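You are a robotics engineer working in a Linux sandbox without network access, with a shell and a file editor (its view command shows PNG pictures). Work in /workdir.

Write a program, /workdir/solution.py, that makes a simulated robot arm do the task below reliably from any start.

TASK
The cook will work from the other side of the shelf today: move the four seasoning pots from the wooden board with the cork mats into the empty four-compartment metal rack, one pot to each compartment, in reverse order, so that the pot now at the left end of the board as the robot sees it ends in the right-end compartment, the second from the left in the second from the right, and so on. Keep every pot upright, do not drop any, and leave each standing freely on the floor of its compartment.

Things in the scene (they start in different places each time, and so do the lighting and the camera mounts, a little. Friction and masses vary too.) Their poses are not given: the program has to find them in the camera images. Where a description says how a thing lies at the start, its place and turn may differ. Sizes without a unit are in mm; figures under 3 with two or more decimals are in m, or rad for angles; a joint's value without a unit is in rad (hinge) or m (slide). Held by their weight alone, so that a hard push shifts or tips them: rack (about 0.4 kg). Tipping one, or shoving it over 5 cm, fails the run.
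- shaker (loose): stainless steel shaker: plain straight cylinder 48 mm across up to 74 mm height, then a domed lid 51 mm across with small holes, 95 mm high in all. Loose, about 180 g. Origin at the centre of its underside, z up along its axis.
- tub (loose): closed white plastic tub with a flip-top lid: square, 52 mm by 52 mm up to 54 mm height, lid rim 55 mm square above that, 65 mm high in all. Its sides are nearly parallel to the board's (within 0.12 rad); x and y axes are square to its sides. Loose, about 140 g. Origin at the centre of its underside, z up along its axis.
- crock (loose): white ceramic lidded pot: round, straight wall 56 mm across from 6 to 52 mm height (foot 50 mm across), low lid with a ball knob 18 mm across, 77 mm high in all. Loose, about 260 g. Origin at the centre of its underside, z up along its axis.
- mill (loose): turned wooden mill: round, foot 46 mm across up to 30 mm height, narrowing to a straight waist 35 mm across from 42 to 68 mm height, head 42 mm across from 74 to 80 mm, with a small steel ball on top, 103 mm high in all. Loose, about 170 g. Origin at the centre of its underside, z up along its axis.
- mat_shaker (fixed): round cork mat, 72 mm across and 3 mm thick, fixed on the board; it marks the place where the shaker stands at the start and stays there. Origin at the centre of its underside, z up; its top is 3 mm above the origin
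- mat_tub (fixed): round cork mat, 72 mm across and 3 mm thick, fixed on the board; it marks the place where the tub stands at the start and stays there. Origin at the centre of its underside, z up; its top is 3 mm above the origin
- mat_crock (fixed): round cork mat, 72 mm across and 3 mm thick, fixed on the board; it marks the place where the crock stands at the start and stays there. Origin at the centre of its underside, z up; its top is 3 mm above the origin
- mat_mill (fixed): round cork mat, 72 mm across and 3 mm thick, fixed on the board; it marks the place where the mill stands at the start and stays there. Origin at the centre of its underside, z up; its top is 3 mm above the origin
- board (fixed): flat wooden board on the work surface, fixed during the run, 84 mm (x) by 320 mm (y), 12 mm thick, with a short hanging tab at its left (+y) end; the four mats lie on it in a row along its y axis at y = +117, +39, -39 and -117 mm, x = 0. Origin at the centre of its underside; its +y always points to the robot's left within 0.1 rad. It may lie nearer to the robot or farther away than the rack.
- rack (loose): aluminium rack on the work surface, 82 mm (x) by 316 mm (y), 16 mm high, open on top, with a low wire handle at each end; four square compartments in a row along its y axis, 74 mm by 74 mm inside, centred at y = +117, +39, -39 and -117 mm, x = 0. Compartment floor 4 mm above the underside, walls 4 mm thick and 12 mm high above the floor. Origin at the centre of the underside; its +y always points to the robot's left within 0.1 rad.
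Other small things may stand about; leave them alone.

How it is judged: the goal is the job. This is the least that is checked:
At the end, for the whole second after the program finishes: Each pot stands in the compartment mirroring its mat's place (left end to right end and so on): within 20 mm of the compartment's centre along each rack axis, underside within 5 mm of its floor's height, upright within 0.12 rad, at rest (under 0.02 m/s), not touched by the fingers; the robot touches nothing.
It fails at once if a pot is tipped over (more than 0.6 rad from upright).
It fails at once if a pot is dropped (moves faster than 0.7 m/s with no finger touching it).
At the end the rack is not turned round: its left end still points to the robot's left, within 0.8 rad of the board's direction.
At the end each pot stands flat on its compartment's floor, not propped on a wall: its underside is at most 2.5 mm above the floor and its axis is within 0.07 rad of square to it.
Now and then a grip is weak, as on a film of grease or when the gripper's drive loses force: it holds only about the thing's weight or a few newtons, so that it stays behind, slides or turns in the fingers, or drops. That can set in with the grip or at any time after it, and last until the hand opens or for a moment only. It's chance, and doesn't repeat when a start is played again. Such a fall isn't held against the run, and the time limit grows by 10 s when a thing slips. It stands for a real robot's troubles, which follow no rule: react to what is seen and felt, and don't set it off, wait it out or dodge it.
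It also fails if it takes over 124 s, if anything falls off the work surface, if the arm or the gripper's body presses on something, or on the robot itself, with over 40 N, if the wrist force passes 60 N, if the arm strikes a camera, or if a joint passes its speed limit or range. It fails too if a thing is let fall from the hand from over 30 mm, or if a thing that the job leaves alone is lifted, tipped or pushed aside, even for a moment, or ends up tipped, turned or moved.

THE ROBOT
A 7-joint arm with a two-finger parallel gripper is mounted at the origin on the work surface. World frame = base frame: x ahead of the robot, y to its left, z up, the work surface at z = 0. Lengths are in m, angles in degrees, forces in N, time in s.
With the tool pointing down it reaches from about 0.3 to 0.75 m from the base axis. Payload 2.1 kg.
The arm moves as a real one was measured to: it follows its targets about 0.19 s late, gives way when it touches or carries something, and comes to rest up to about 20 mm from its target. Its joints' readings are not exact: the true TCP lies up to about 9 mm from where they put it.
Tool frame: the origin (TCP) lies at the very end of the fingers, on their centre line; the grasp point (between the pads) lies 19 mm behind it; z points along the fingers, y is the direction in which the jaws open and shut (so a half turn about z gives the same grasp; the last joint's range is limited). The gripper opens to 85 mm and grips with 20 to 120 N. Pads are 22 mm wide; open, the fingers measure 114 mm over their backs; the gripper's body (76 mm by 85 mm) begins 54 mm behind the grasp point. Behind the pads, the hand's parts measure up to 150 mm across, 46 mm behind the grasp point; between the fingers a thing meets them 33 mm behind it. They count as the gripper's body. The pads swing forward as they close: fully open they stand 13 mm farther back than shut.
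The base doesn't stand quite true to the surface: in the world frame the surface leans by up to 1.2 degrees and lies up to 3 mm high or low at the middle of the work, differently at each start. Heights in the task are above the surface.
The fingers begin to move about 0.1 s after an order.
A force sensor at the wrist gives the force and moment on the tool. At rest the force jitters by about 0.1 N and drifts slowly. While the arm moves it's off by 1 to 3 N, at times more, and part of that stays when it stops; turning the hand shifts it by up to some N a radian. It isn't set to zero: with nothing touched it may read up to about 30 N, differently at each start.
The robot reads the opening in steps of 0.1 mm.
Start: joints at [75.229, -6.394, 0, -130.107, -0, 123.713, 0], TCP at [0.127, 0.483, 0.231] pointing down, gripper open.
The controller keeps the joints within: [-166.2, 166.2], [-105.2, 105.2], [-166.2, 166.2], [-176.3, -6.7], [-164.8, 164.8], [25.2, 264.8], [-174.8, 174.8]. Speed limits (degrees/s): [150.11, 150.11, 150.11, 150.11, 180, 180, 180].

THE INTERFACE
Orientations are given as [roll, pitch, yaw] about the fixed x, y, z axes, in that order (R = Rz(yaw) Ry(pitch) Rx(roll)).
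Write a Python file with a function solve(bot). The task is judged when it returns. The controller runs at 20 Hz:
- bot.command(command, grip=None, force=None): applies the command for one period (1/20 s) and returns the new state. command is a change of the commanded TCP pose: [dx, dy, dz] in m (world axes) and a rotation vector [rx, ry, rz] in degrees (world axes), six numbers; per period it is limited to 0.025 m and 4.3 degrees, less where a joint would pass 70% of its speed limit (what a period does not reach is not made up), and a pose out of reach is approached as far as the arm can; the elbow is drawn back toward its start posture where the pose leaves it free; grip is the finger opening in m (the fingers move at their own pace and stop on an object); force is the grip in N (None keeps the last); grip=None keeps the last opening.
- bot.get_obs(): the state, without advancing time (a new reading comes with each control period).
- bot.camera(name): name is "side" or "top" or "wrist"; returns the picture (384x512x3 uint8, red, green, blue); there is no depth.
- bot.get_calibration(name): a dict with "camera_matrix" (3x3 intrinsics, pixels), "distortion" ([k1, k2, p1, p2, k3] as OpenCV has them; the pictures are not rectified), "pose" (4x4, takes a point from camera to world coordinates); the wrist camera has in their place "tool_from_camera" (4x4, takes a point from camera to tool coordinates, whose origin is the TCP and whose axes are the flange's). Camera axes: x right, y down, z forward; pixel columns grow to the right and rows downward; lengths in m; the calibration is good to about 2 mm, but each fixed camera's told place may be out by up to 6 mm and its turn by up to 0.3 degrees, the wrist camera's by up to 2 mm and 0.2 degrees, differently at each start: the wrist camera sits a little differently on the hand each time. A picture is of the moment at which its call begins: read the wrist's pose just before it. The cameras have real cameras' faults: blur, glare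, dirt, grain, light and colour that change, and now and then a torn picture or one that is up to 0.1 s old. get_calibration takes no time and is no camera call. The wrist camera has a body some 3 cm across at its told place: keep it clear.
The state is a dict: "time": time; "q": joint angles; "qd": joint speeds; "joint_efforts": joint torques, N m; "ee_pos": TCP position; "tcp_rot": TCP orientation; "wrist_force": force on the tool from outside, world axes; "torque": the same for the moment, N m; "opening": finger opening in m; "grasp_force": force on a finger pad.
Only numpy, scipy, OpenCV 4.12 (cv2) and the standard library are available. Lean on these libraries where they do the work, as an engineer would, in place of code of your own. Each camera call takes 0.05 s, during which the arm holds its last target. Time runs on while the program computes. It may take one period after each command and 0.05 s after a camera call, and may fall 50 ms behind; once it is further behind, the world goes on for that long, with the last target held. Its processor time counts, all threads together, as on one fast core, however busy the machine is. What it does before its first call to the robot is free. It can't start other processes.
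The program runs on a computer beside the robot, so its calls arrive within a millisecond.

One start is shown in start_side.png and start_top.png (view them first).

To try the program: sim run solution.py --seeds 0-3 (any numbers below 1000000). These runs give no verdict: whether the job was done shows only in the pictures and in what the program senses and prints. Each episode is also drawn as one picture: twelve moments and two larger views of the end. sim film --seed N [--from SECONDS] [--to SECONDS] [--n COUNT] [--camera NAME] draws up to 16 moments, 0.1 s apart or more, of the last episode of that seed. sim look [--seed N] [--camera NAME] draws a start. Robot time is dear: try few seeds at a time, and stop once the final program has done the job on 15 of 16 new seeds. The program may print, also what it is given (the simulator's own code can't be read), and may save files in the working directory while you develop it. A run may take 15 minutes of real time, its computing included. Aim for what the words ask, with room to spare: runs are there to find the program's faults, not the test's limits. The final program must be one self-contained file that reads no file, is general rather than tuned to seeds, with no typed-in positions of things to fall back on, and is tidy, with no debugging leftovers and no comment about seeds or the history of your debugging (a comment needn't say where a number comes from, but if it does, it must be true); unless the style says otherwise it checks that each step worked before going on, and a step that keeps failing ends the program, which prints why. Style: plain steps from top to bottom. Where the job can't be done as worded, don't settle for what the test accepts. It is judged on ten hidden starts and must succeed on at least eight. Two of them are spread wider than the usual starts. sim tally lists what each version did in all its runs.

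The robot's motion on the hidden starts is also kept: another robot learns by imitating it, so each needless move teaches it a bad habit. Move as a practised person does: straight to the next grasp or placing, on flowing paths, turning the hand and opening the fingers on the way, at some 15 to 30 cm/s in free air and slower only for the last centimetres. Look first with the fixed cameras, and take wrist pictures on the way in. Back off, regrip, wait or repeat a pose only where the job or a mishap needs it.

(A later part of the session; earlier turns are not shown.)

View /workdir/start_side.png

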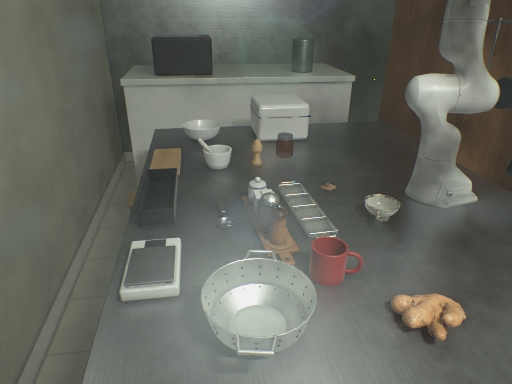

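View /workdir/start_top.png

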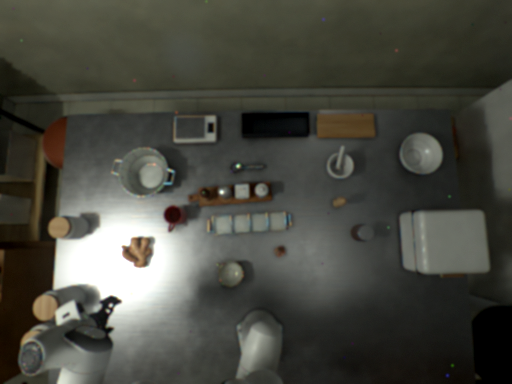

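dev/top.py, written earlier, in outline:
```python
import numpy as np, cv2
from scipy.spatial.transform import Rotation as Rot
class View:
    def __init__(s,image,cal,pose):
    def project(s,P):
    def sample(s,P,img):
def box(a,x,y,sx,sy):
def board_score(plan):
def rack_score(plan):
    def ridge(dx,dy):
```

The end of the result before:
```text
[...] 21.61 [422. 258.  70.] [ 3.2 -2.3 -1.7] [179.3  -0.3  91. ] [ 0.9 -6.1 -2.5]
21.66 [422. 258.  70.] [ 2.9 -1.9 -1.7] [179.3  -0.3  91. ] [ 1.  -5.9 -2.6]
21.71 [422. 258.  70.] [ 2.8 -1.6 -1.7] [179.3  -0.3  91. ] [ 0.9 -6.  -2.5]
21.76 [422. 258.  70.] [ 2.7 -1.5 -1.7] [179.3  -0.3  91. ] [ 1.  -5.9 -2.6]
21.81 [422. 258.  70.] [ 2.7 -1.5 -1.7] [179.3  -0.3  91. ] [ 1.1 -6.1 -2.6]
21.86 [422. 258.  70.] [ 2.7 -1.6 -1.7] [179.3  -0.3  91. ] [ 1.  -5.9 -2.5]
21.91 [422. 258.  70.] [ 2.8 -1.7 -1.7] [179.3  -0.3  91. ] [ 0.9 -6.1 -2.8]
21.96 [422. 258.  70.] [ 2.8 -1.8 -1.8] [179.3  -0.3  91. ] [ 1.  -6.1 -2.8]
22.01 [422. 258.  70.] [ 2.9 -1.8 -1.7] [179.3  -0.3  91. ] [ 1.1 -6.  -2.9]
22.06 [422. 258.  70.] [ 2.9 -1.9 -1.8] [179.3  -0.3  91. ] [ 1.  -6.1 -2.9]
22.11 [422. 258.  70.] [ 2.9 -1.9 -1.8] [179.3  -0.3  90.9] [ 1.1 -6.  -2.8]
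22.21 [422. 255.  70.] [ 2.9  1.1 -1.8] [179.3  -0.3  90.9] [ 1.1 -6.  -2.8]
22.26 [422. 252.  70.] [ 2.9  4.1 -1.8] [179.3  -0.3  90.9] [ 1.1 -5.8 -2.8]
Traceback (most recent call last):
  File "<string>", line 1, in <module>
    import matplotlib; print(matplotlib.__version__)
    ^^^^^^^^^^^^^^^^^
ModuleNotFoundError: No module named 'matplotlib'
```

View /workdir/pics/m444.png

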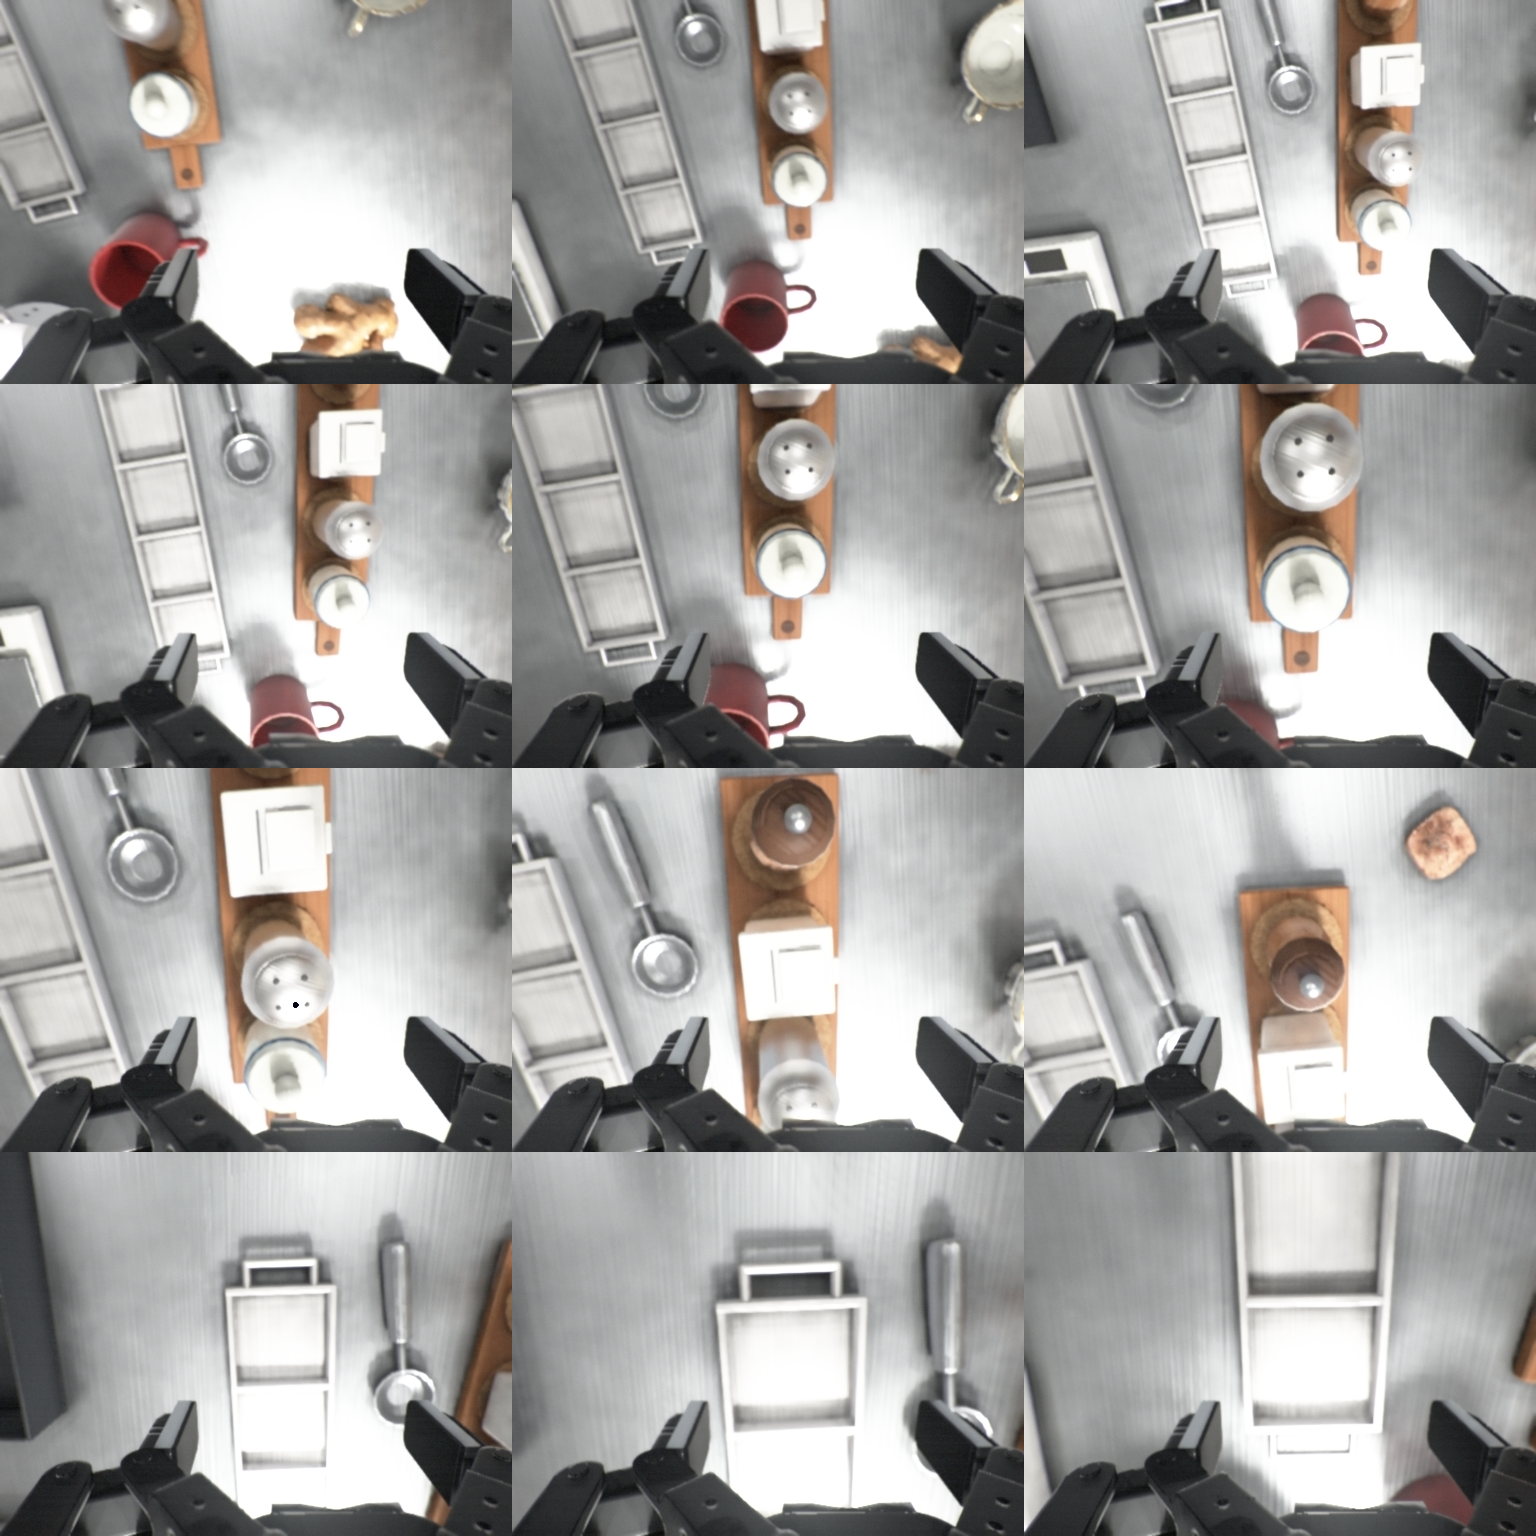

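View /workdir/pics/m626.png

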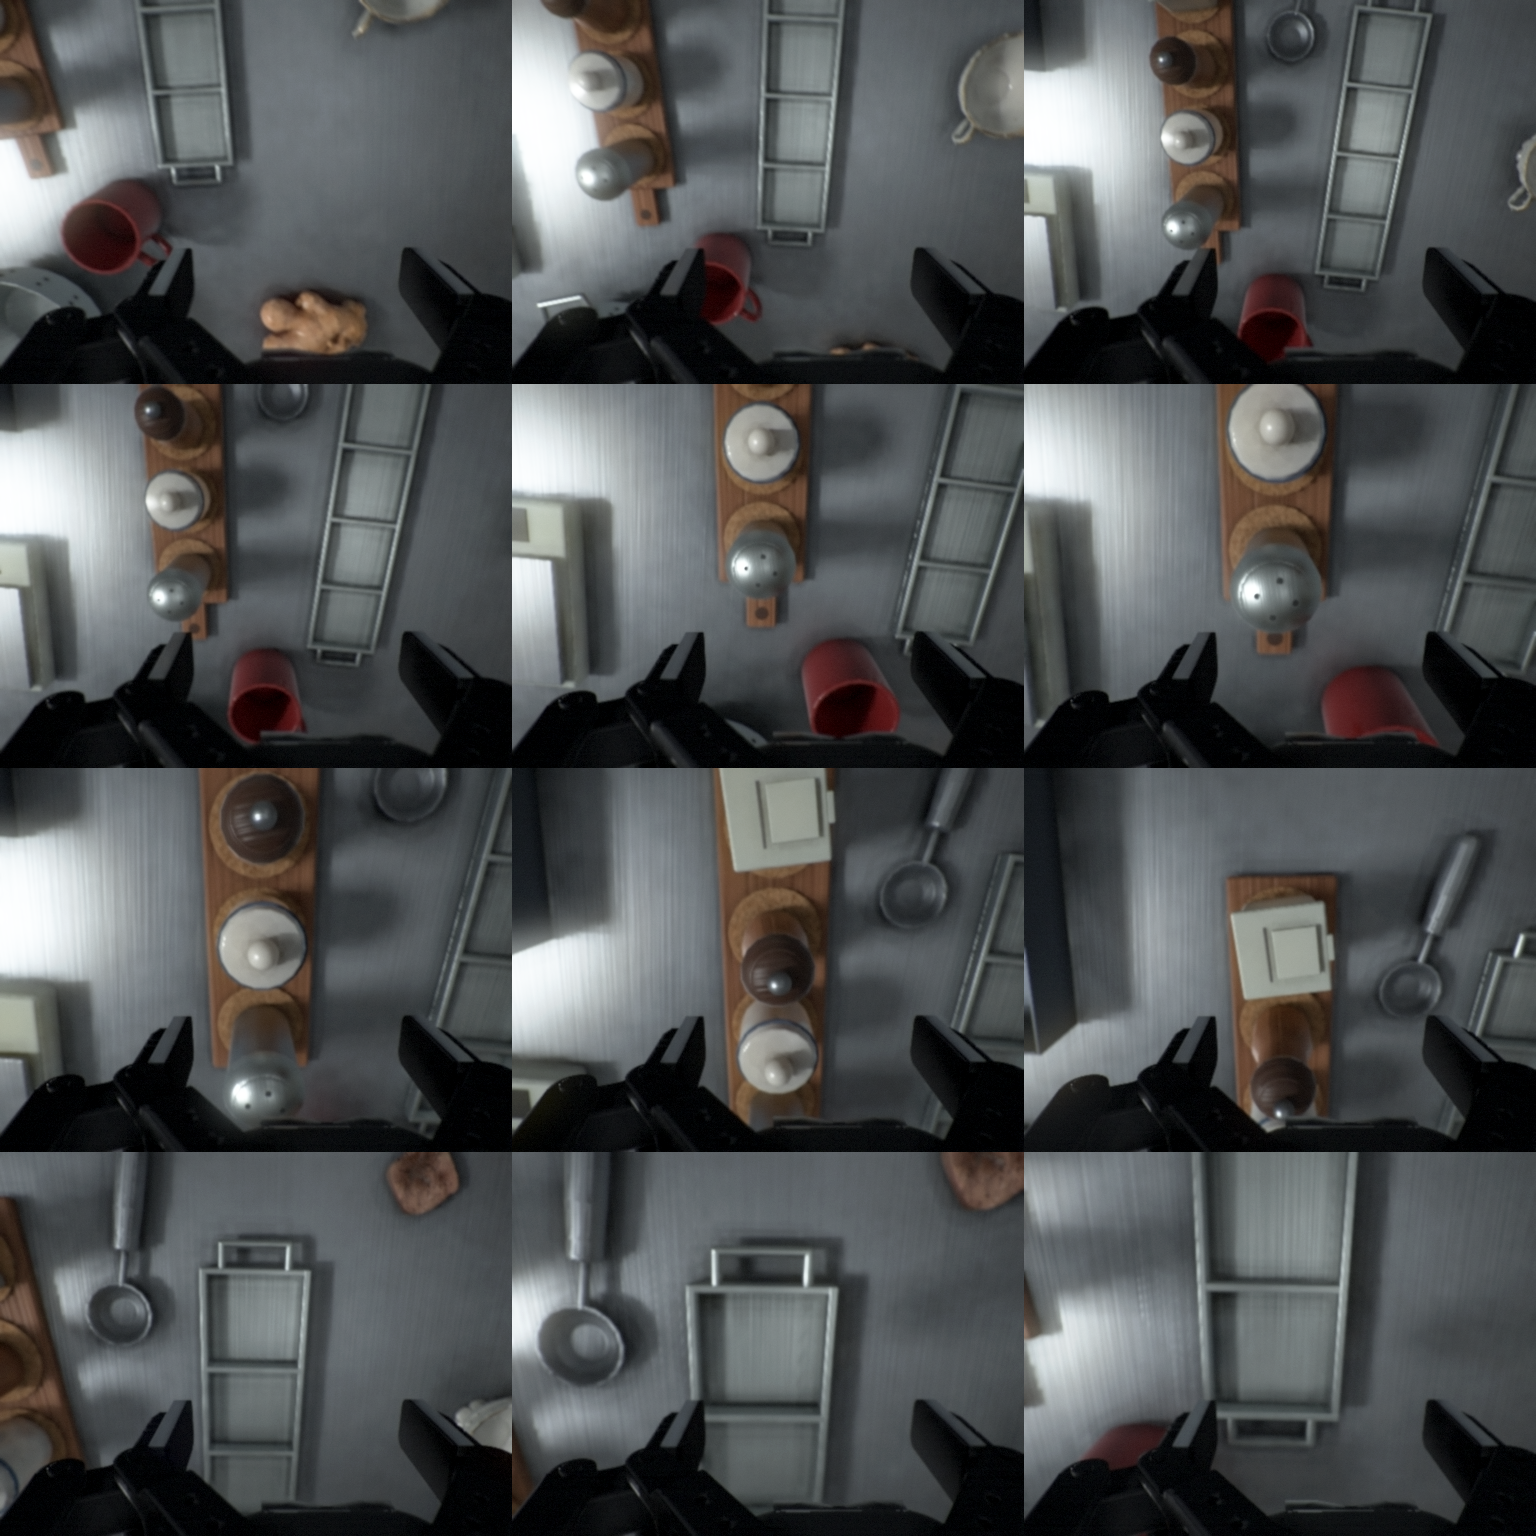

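```bash
cd /workdir; cat > dev/fit.py <<'E'
from top import *
from scipy.ndimage import gaussian_filter1d
from collections import namedtuple
Pot=namedtuple('Pot','name height width grip_z rings')
POTS=[Pot('shaker',.095,.051,.048,[(.0255,.074),(.0255,.080)]),
Pot('tub',.065,.055,.024,[(.026,0),(.0275,.054),(.0275,.063)]),
Pot('crock',.077,.056,.027,[(.025,0),(.028,.006),(.028,.052)]),
Pot('mill',.103,.042,.054,[(.021,.074),(.021,.080)])]
STEP=.0005
def turn(yaw): return Rot.from_euler('z',yaw).as_matrix()
def line(a,b,normal,n): return np.hstack([np.linspace(a,b,n),np.tile(normal,(n,1))])
BOARD=np.vstack([line([s*.042,-.155,.012],[s*.042,.155,.012],[s,0,0],32) for s in(-1,1)]+
 [line([-.038,-.16,.012],[.038,-.16,.012],[0,-1,0],16)]+[line([s*.02,.16,.012],[s*.038,.16,.012],[0,1,0],7) for s in(-1,1)])
RACK=np.vstack([line([s*.039,-.15,.016],[s*.039,.15,.016],[s,0,0],36) for s in(-1,1)]+
 [line([-.032,y,.016],[.032,y,.016],[0,1,0],14) for y in np.arange(-2,3)*.078])
def pot_outline(pot,pose,eye):
    eye=(eye-pose[:3])@turn(pose[3])
    if pot.name=='tub':
        side=line([1,-.85,0],[1,.85,0],[1,0,0],12)
        unit=np.vstack([side[:,:3]@turn(k*np.pi/2) for k in range(4)]); N=np.vstack([side[:,3:]@turn(k*np.pi/2) for k in range(4)])
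    else:
        a=np.arange(48)*np.pi/24; unit=N=np.c_[np.cos(a),np.sin(a),0*a]
    P=np.array([unit*r+[0,0,z] for r,z in pot.rings])
    out=((P-eye)*N).sum(2)/(eye[2]-P[...,2])
    return np.hstack([P[out.argmax(0),np.arange(48)],N])
def wood_edge(prof):
    return -gaussian_filter1d(np.clip(prof[...,0]-prof[...,2],-.1,1),2,axis=1,order=1)/.03
def bright_ridge(prof):
    g=gaussian_filter1d(prof.mean(2),1.5,axis=1); p=np.pad(g,((0,0),(7,7)),'edge')
    a,b=g-p[:,:-14],g-p[:,14:]
    return (np.minimum(a,b)+.15*(a+b))/.1
def any_edge(prof):
    return np.linalg.norm(gaussian_filter1d(np.exp(prof/2),1.5,axis=1,order=1),axis=2)/np.exp(prof.mean()/2)/.04
def fit(view,model,resp,pose,reach,sigma,swing=0.):
    R=turn(pose[3]); arm=model[:,:3]@R.T; N=model[:,3:]@R.T; P=arm+pose[:3]
    uv=view.project(P); ok=(uv[:,0]>6)&(uv[:,0]<505)&(uv[:,1]>6)&((uv[:,1]<243)|((uv[:,0]>205)&(uv[:,0]<395)&(uv[:,1]<315)))
    if ok.sum()<20: return None
    arm,N,P=arm[ok],N[ok],P[ok]
    half=int((reach+.16*swing+.006)/STEP); t=np.arange(-half,half+1)*STEP
    prof=np.log(view.sample(P[:,None]+t[:,None]*N[:,None],view.image.astype(np.float32))+8)
    r=np.maximum(resp(prof),0); r=r/(1+r)
    ray=P-view.pose[:3,3]
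    J=np.c_[N[:,:2],-(ray*N).sum(1)/ray[:,2],np.cross(arm,N)[:,2]]
    g=np.arange(-reach,reach+1e-6,.001)
    G=np.stack(np.meshgrid(g,g,0,np.linspace(-swing,swing,7 if swing else 1)),-1).reshape(-1,4)
    rows=np.arange(len(P))
    at=lambda d:r[rows,np.clip(np.rint(d@J.T/STEP).astype(int)+half,0,2*half)]
    d=G[at(G).mean(1).argmax()]
    for width in(.003,.002,.0015,.001):
        near=r*np.exp(-.5*((t-(J@d)[:,None])/(2*width))**4)
        k=near.argmax(1); w=near[rows,k]**2/(1+((t[k]-J@d)/width*2)**2)/.001**2
        H=J.T@(w[:,None]*J)+np.diag(1/np.square(sigma))
        d=np.linalg.solve(H,J.T@(w*t[k]))
    return pose+d,at(d).mean(),np.sqrt(np.diag(np.linalg.inv(H))),ok.mean()
def wview(im,o,cal):
    T=np.eye(4);T[:3,:3]=Rot.from_euler('xyz',o['tcp_rot'],degrees=True).as_matrix();T[:3,3]=o['ee_pos']
    return View(im,cal,T@cal['tool_from_camera'])
def draw(o,v,model,pose,c,k=2):
    for u in (v.project(model[:,:3]@turn(pose[3]).T+pose[:3])+.5)*k-.5: cv2.circle(o,tuple(np.round(u).astype(int)),1,c,-1)
E
cat > dev/t_fit.py <<'E'
import sys,time,pickle; sys.path.insert(0,'dev')
from fit import *
np.set_printoptions(precision=1,suppress=True,linewidth=200)
out=[]
for n,order in(('444',[2,0,1,3]),('626',[0,2,3,1])):
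    d=pickle.load(open(f'data/probe_{n}.pkl','rb'))
    b=np.r_[d['b'][:2],0,d['b'][2]];r=np.r_[d['r'][:2],0,d['r'][2]];print(b*1000,r*1000)
    L={}
    for i,(tag,o,im) in enumerate(d['pics'][:19]):
        v=wview(im,o,d['cal']['wrist']); O=cv2.resize(im[...,::-1],None,fx=2,fy=2,interpolation=cv2.INTER_CUBIC)
        jobs=[('board',BOARD,wood_edge,b,.015,[.02,.02,.01,.05],.03),('rack',RACK,bright_ridge,r,.015,[.02,.02,.01,.05],.03)]
        for s,k in enumerate(order):
            p=np.r_[b[:3]+turn(b[3])@[0,SLOTS[s],.015],b[3]]
            jobs.append((POTS[k].name,pot_outline(POTS[k],p,v.pose[:3,3]),any_edge,p,.015,[.02,.02,.0001,.1],.12*(k==1)))
        for nm,m,*a in jobs:
            t=time.process_time();f=fit(v,m,*a);t=time.process_time()-t
            if f: L.setdefault(nm,[]).append(f"{i} {tag} {f[0]*1000} sc {f[1]:.2f} sd {f[2]*1000} vis {f[3]:.2f} {t*1000:.0f}ms"); draw(O,v,m,f[0],(0,255,0))
        if i in(6,12,13): out.append(O[:640,200:800] if i>6 or n=='444' else O[:640,200:800])
    for k in L: print(k,*L[k],sep='\n  ')
cv2.imwrite('pics/m.png',np.vstack([np.hstack(out[:3]),np.hstack(out[3:])]))
E
OMP_NUM_THREADS=1 python3 dev/t_fit.py
```

View /workdir/pics/m.png

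```text
[ 444.1   86.4    0.  -125. ] [635.3 110.7   0.   25. ]
board
  2 mov [454.3  84.3   1.5 -96. ] sc 0.50 sd [ 4.5  1.7  9.2 16.8] vis 0.23 7ms
  3 mov [452.7  81.4   4.8 -83.2] sc 0.48 sd [1.1 0.7 3.9 9.3] vis 0.46 7ms
  4 mov [449.9  77.9   0.8 -85.8] sc 0.57 sd [0.4 1.1 2.6 4.4] vis 0.63 12ms
  5 mov [448.1  74.6   1.7 -92.3] sc 0.40 sd [0.5 1.6 3.2 4. ] vis 0.72 11ms
  6 still [448.3  73.3   3.7 -95.4] sc 0.40 sd [0.6 1.6 3.  3.7] vis 0.74 9ms
  7 mov [447.6  74.3   1.7 -95.4] sc 0.41 sd [0.5 1.6 3.1 3.6] vis 0.74 11ms
  8 mov [440.1  83.3  -5.2 -98.5] sc 0.38 sd [0.5 1.6 3.2 4.4] vis 0.68 10ms
  9 mov [447.6  78.6   2.6 -97.7] sc 0.50 sd [0.4 1.1 2.5 5.5] vis 0.57 7ms
  10 still [448.4  78.9   3.1 -89.6] sc 0.59 sd [0.4 0.9 2.2 5. ] vis 0.55 7ms
  11 still [447.5  80.4   2.9 -88.3] sc 0.52 sd [0.5 1.  1.9 5.6] vis 0.53 7ms
  12 still [446.5  86.1   0.5 -89.7] sc 0.55 sd [ 2.5 19.8  1.8  3.7] vis 0.53 7ms
  13 still [444.   80.5  -0.7 -89.5] sc 0.64 sd [0.4 0.5 1.6 3.8] vis 0.68 8ms
  14 still [442.3  80.8  -3.3 -90.9] sc 0.63 sd [0.7 0.4 2.  6.8] vis 0.52 7ms
crock
  2 mov [ 472.1  193.9   15.  -125. ] sc 0.48 sd [  1.    0.9   0.1 100. ] vis 0.42 2ms
  3 mov [ 464.7  195.4   15.  -125. ] sc 0.50 sd [  0.5   0.5   0.1 100. ] vis 1.00 3ms
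  4 mov [ 460.7  195.    15.  -125. ] sc 0.49 sd [  0.6   0.5   0.1 100. ] vis 1.00 4ms
  5 mov [ 458.6  193.8   15.  -125. ] sc 0.33 sd [  0.8   0.6   0.1 100. ] vis 1.00 3ms
  6 still [ 458.   193.6   15.  -125. ] sc 0.32 sd [  0.8   0.6   0.1 100. ] vis 1.00 4ms
  7 mov [ 458.1  193.7   15.  -125. ] sc 0.31 sd [  0.7   0.6   0.1 100. ] vis 1.00 4ms
  8 mov [ 451.8  200.9   15.  -125. ] sc 0.39 sd [  0.6   0.5   0.1 100. ] vis 1.00 3ms
  9 mov [ 459.7  196.    15.  -125. ] sc 0.51 sd [  0.5   0.4   0.1 100. ] vis 1.00 3ms
  10 still [ 460.1  196.5   15.  -125. ] sc 0.58 sd [  0.5   0.4   0.1 100. ] vis 1.00 3ms
  11 still [ 458.8  197.9   15.  -125. ] sc 0.54 sd [  0.4   0.4   0.1 100. ] vis 1.00 3ms
  12 still [ 474.8  211.4   15.  -125. ] sc 0.32 sd [  0.9   1.1   0.1 100. ] vis 0.54 2ms
rack
  3 mov [643.5 113.9   5.1  67.8] sc 0.58 sd [1.5 0.4 2.3 6.4] vis 0.39 12ms
  4 mov [638.2 110.8   6.3  59.8] sc 0.63 sd [0.5 0.3 1.2 3.1] vis 0.78 23ms
  5 mov [636.1 109.3   5.7  52.7] sc 0.62 sd [0.3 0.2 0.9 2.7] vis 0.92 18ms
  6 still [636.  109.2   4.4  48.9] sc 0.63 sd [0.3 0.2 0.8 2.6] vis 0.93 18ms
  7 mov [636.1 109.4   4.1  49.1] sc 0.63 sd [0.3 0.2 0.8 2.6] vis 0.94 18ms
  8 mov [628.9 119.8  -7.1  46.2] sc 0.65 sd [0.4 0.3 1.2 2.7] vis 0.75 14ms
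  9 mov [637.5 112.7   3.6  46.2] sc 0.69 sd [0.5 0.2 1.  3.4] vis 0.66 12ms
  10 still [638.1 113.1   3.9  52.1] sc 0.68 sd [0.7 0.3 1.5 3.9] vis 0.55 10ms
  11 still [637.8 114.7   3.5  56.6] sc 0.70 sd [0.9 0.3 1.7 5.5] vis 0.35 7ms
  12 still [636.  114.6   2.7  54.5] sc 0.69 sd [1.2 0.4 2.1 6.5] vis 0.30 6ms
  13 still [634.3 114.3   1.7  53.3] sc 0.69 sd [ 1.9  0.6  2.9 11.1] vis 0.20 4ms
  15 still [632.1 110.2   3.4  48.8] sc 0.48 sd [0.9 0.5 2.1 7.8] vis 0.45 9ms
  16 still [632.  111.6   3.7  47.5] sc 0.48 sd [ 1.4  0.5  1.8 11.6] vis 0.37 7ms
  17 still [636.1 112.7   4.7  57.5] sc 0.58 sd [0.5 0.4 1.3 6.2] vis 0.44 9ms
  18 still [635.9 112.6   4.6  56.1] sc 0.57 sd [0.5 0.5 1.3 6.2] vis 0.44 8ms
shaker
  3 mov [ 456.9  116.7   15.  -125. ] sc 0.42 sd [  0.7   0.7   0.1 100. ] vis 0.56 2ms
  4 mov [ 453.6  117.6   15.  -125. ] sc 0.56 sd [  0.5   0.5   0.1 100. ] vis 1.00 3ms
  5 mov [ 450.6  117.7   15.  -125. ] sc 0.40 sd [  0.6   0.6   0.1 100. ] vis 1.00 3ms
  6 still [ 449.9  117.6   15.  -125. ] sc 0.39 sd [  0.5   0.6   0.1 100. ] vis 1.00 3ms
  7 mov [ 449.9  117.7   15.  -125. ] sc 0.40 sd [  0.5   0.6   0.1 100. ] vis 1.00 3ms
  8 mov [ 445.3  125.7   15.  -125. ] sc 0.44 sd [  0.6   0.4   0.1 100. ] vis 1.00 3ms
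  9 mov [ 451.7  118.9   15.  -125. ] sc 0.55 sd [  0.5   0.4   0.1 100. ] vis 1.00 3ms
  10 still [ 451.8  118.8   15.  -125. ] sc 0.61 sd [  0.4   0.4   0.1 100. ] vis 1.00 3ms
  11 still [ 451.4  120.    15.  -125. ] sc 0.56 sd [  0.4   0.4   0.1 100. ] vis 1.00 3ms
  12 still [ 450.7  122.8   15.  -125. ] sc 0.43 sd [  0.4   0.6   0.1 100. ] vis 1.00 3ms
tub
  4 mov [449.3  36.2  15.  -99.5] sc 0.58 sd [ 0.6  0.6  0.1 30.7] vis 0.60 5ms
  5 mov [447.2  40.5  15.  -66.7] sc 0.53 sd [ 0.5  0.5  0.1 26.1] vis 1.00 10ms
  6 still [446.1  40.7  15.  -63.8] sc 0.53 sd [ 0.4  0.4  0.1 22.8] vis 1.00 9ms
  7 mov [446.2  40.8  15.  -65.7] sc 0.54 sd [ 0.4  0.4  0.1 22.5] vis 1.00 9ms
  8 mov [441.   52.6  15.  -71.8] sc 0.60 sd [ 0.4  0.3  0.1 19.7] vis 1.00 8ms
  9 mov [446.9  42.7  15.  -59.5] sc 0.63 sd [ 0.7  0.5  0.1 34.2] vis 0.44 4ms
  12 still [446.3  45.1  15.  -63.2] sc 0.64 sd [ 0.4  0.4  0.1 18.1] vis 1.00 8ms
  13 still [445.1  46.4  15.  -55.6] sc 0.56 sd [ 0.4  0.4  0.1 19. ] vis 1.00 7ms
  14 still [443.4  46.6  15.  -47.9] sc 0.42 sd [ 1.1  0.9  0.1 53.7] vis 0.48 4ms
mill
  13 still [ 434.7  -37.5   15.  -125. ] sc 0.59 sd [  0.4   0.4   0.1 100. ] vis 1.00 3ms
  14 still [ 431.1  -35.9   15.  -125. ] sc 0.59 sd [  0.4   0.4   0.1 100. ] vis 1.00 3ms
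[626.4  91.1   0.  100. ] [422. 138.   0.  -0.]
rack
  2 mov [417.  131.3   8.1   2.4] sc 0.27 sd [ 3.7  0.9  3.5 25.5] vis 0.34 8ms
  3 mov [418.5 127.8   6.8  -9.3] sc 0.24 sd [ 3.1  0.5  1.9 22.2] vis 0.57 10ms
  4 mov [437.2 125.    3.9  -1.4] sc 0.26 sd [0.9 0.4 1.4 9.6] vis 0.82 17ms
  5 mov [418.3 124.4  -0.2 -27.4] sc 0.21 sd [ 1.3  0.4  1.3 10.2] vis 1.00 26ms
  6 still [411.4 123.8   0.4 -10.3] sc 0.27 sd [ 1.3  0.3  0.9 12.2] vis 1.00 18ms
  7 mov [417.5 124.   -0.3 -16.8] sc 0.28 sd [ 1.4  0.3  0.9 11.3] vis 1.00 18ms
  8 mov [418.5 124.8  -2.7 -17.6] sc 0.25 sd [ 1.4  0.4  1.2 14. ] vis 0.88 16ms
  9 mov [422.6 124.3   0.1 -13.1] sc 0.30 sd [ 1.4  0.3  1.4 13. ] vis 0.68 12ms
  10 still [424.5 123.8   2.2  -6.3] sc 0.40 sd [ 1.3  0.3  1.5 11.2] vis 0.45 8ms
  11 still [424.5 124.4   0.3  -3.3] sc 0.37 sd [ 3.2  1.1  3.9 22.3] vis 0.18 4ms
  15 still [440.7 128.4   1.3  -8.5] sc 0.67 sd [0.4 0.4 0.9 4.7] vis 0.56 11ms
  16 still [440.5 129.8   2.7 -10.4] sc 0.63 sd [1.1 0.5 1.1 9.2] vis 0.37 7ms
  17 still [416.8 131.2  -0.6 -10.7] sc 0.34 sd [ 1.7  0.7  1.5 17.5] vis 0.44 8ms
  18 still [417.4 131.2  -0.8  -8.4] sc 0.31 sd [ 2.   0.6  1.5 18.3] vis 0.45 8ms
board
  3 mov [644.5 108.7   2.6 106.1] sc 0.27 sd [ 5.   2.7  9.6 16.2] vis 0.31 5ms
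  4 mov [643.4 108.3  -1.8 106.8] sc 0.30 sd [1.3 3.2 4.2 6.7] vis 0.61 8ms
  5 mov [641.9 109.6  -5.1  97.8] sc 0.35 sd [0.7 3.1 3.4 4.6] vis 0.70 11ms
  6 still [641.9 104.7  -4.7  93.8] sc 0.39 sd [0.5 1.8 3.  4.1] vis 0.72 12ms
  7 mov [641.7 105.7  -4.5  94.8] sc 0.39 sd [0.5 1.7 3.  3.9] vis 0.72 12ms
  8 mov [642.3 107.3  -5.4  97.4] sc 0.36 sd [0.5 2.8 3.  5. ] vis 0.67 11ms
  9 mov [642.9 106.7  -1.7  99.3] sc 0.41 sd [0.5 2.5 2.6 6.1] vis 0.57 9ms
  10 still [642.4 105.3  -2.5  91. ] sc 0.46 sd [0.5 2.4 2.2 5.8] vis 0.55 7ms
  11 still [643.1  97.6  -2.2  96.1] sc 0.45 sd [0.9 7.1 1.8 6.5] vis 0.51 7ms
  12 still [641.8  93.5  -3.5  93.6] sc 0.53 sd [ 1.4 13.4  1.5  3.6] vis 0.65 8ms
  13 still [640.5  88.9  -3.9  96.2] sc 0.47 sd [0.7 5.7 1.7 4.3] vis 0.68 9ms
  14 still [639.9  78.4  -5.1  97.5] sc 0.61 sd [0.6 0.4 2.  6. ] vis 0.52 7ms
shaker
  4 mov [627.9 193.2  15.  100. ] sc 0.33 sd [  0.8   0.7   0.1 100. ] vis 1.00 3ms
  5 mov [628.5 195.4  15.  100. ] sc 0.30 sd [  0.8   1.3   0.1 100. ] vis 0.75 4ms
  6 still [616.5 206.9  15.  100. ] sc 0.33 sd [  0.7   1.5   0.1 100. ] vis 0.60 3ms
  7 mov [616.2 207.6  15.  100. ] sc 0.32 sd [  0.6   1.4   0.1 100. ] vis 0.62 3ms
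  8 mov [627.5 193.2  15.  100. ] sc 0.31 sd [  0.7   1.    0.1 100. ] vis 0.85 3ms
  9 mov [627.1 191.4  15.  100. ] sc 0.34 sd [  0.7   0.7   0.1 100. ] vis 1.00 3ms
  10 still [629.5 194.3  15.  100. ] sc 0.30 sd [  0.6   0.9   0.1 100. ] vis 1.00 3ms
  11 still [629.7 194.4  15.  100. ] sc 0.32 sd [  0.7   0.7   0.1 100. ] vis 1.00 3ms
crock
  4 mov [623.2 116.3  15.  100. ] sc 0.26 sd [  1.    1.1   0.1 100. ] vis 1.00 3ms
  5 mov [619.8 122.   15.  100. ] sc 0.30 sd [  0.9   0.8   0.1 100. ] vis 1.00 3ms
  6 still [621.3 133.2  15.  100. ] sc 0.31 sd [  0.9   0.7   0.1 100. ] vis 1.00 3ms
  7 mov [621.4 132.6  15.  100. ] sc 0.29 sd [  0.9   0.8   0.1 100. ] vis 1.00 3ms
  8 mov [629.3 115.   15.  100. ] sc 0.31 sd [  0.8   0.7   0.1 100. ] vis 1.00 3ms
  9 mov [618.3 129.3  15.  100. ] sc 0.33 sd [  0.9   0.7   0.1 100. ] vis 1.00 3ms
  10 still [633.7 133.9  15.  100. ] sc 0.33 sd [  0.6   0.7   0.1 100. ] vis 1.00 3ms
  11 still [633.4 132.8  15.  100. ] sc 0.35 sd [  0.8   0.6   0.1 100. ] vis 1.00 3ms
  12 still [634.2 126.8  15.  100. ] sc 0.38 sd [  0.7   0.5   0.1 100. ] vis 1.00 3ms
  13 still [633.1 136.7  15.  100. ] sc 0.48 sd [  0.7   0.7   0.1 100. ] vis 0.54 2ms
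mill
  4 mov [620.2  52.9  15.  100. ] sc 0.45 sd [  1.1   0.7   0.1 100. ] vis 0.46 2ms
  5 mov [628.7  45.5  15.  100. ] sc 0.42 sd [  0.6   0.5   0.1 100. ] vis 1.00 3ms
  6 still [630.3  44.6  15.  100. ] sc 0.43 sd [  0.7   0.5   0.1 100. ] vis 1.00 3ms
  7 mov [629.2  45.   15.  100. ] sc 0.43 sd [  0.7   0.5   0.1 100. ] vis 1.00 3ms
  8 mov [629.7  49.2  15.  100. ] sc 0.41 sd [  0.7   0.5   0.1 100. ] vis 1.00 3ms
  12 still [640.5  59.8  15.  100. ] sc 0.44 sd [  0.6   0.6   0.1 100. ] vis 1.00 3ms
  13 still [640.   54.1  15.  100. ] sc 0.40 sd [  0.6   0.7   0.1 100. ] vis 1.00 3ms
tub
  13 still [651.9 -27.3  15.  146.2] sc 0.43 sd [ 0.4  0.8  0.1 34. ] vis 1.00 7ms
  14 still [651.6 -41.1  15.  173.9] sc 0.55 sd [ 0.4  0.4  0.1 23.5] vis 1.00 7ms
```

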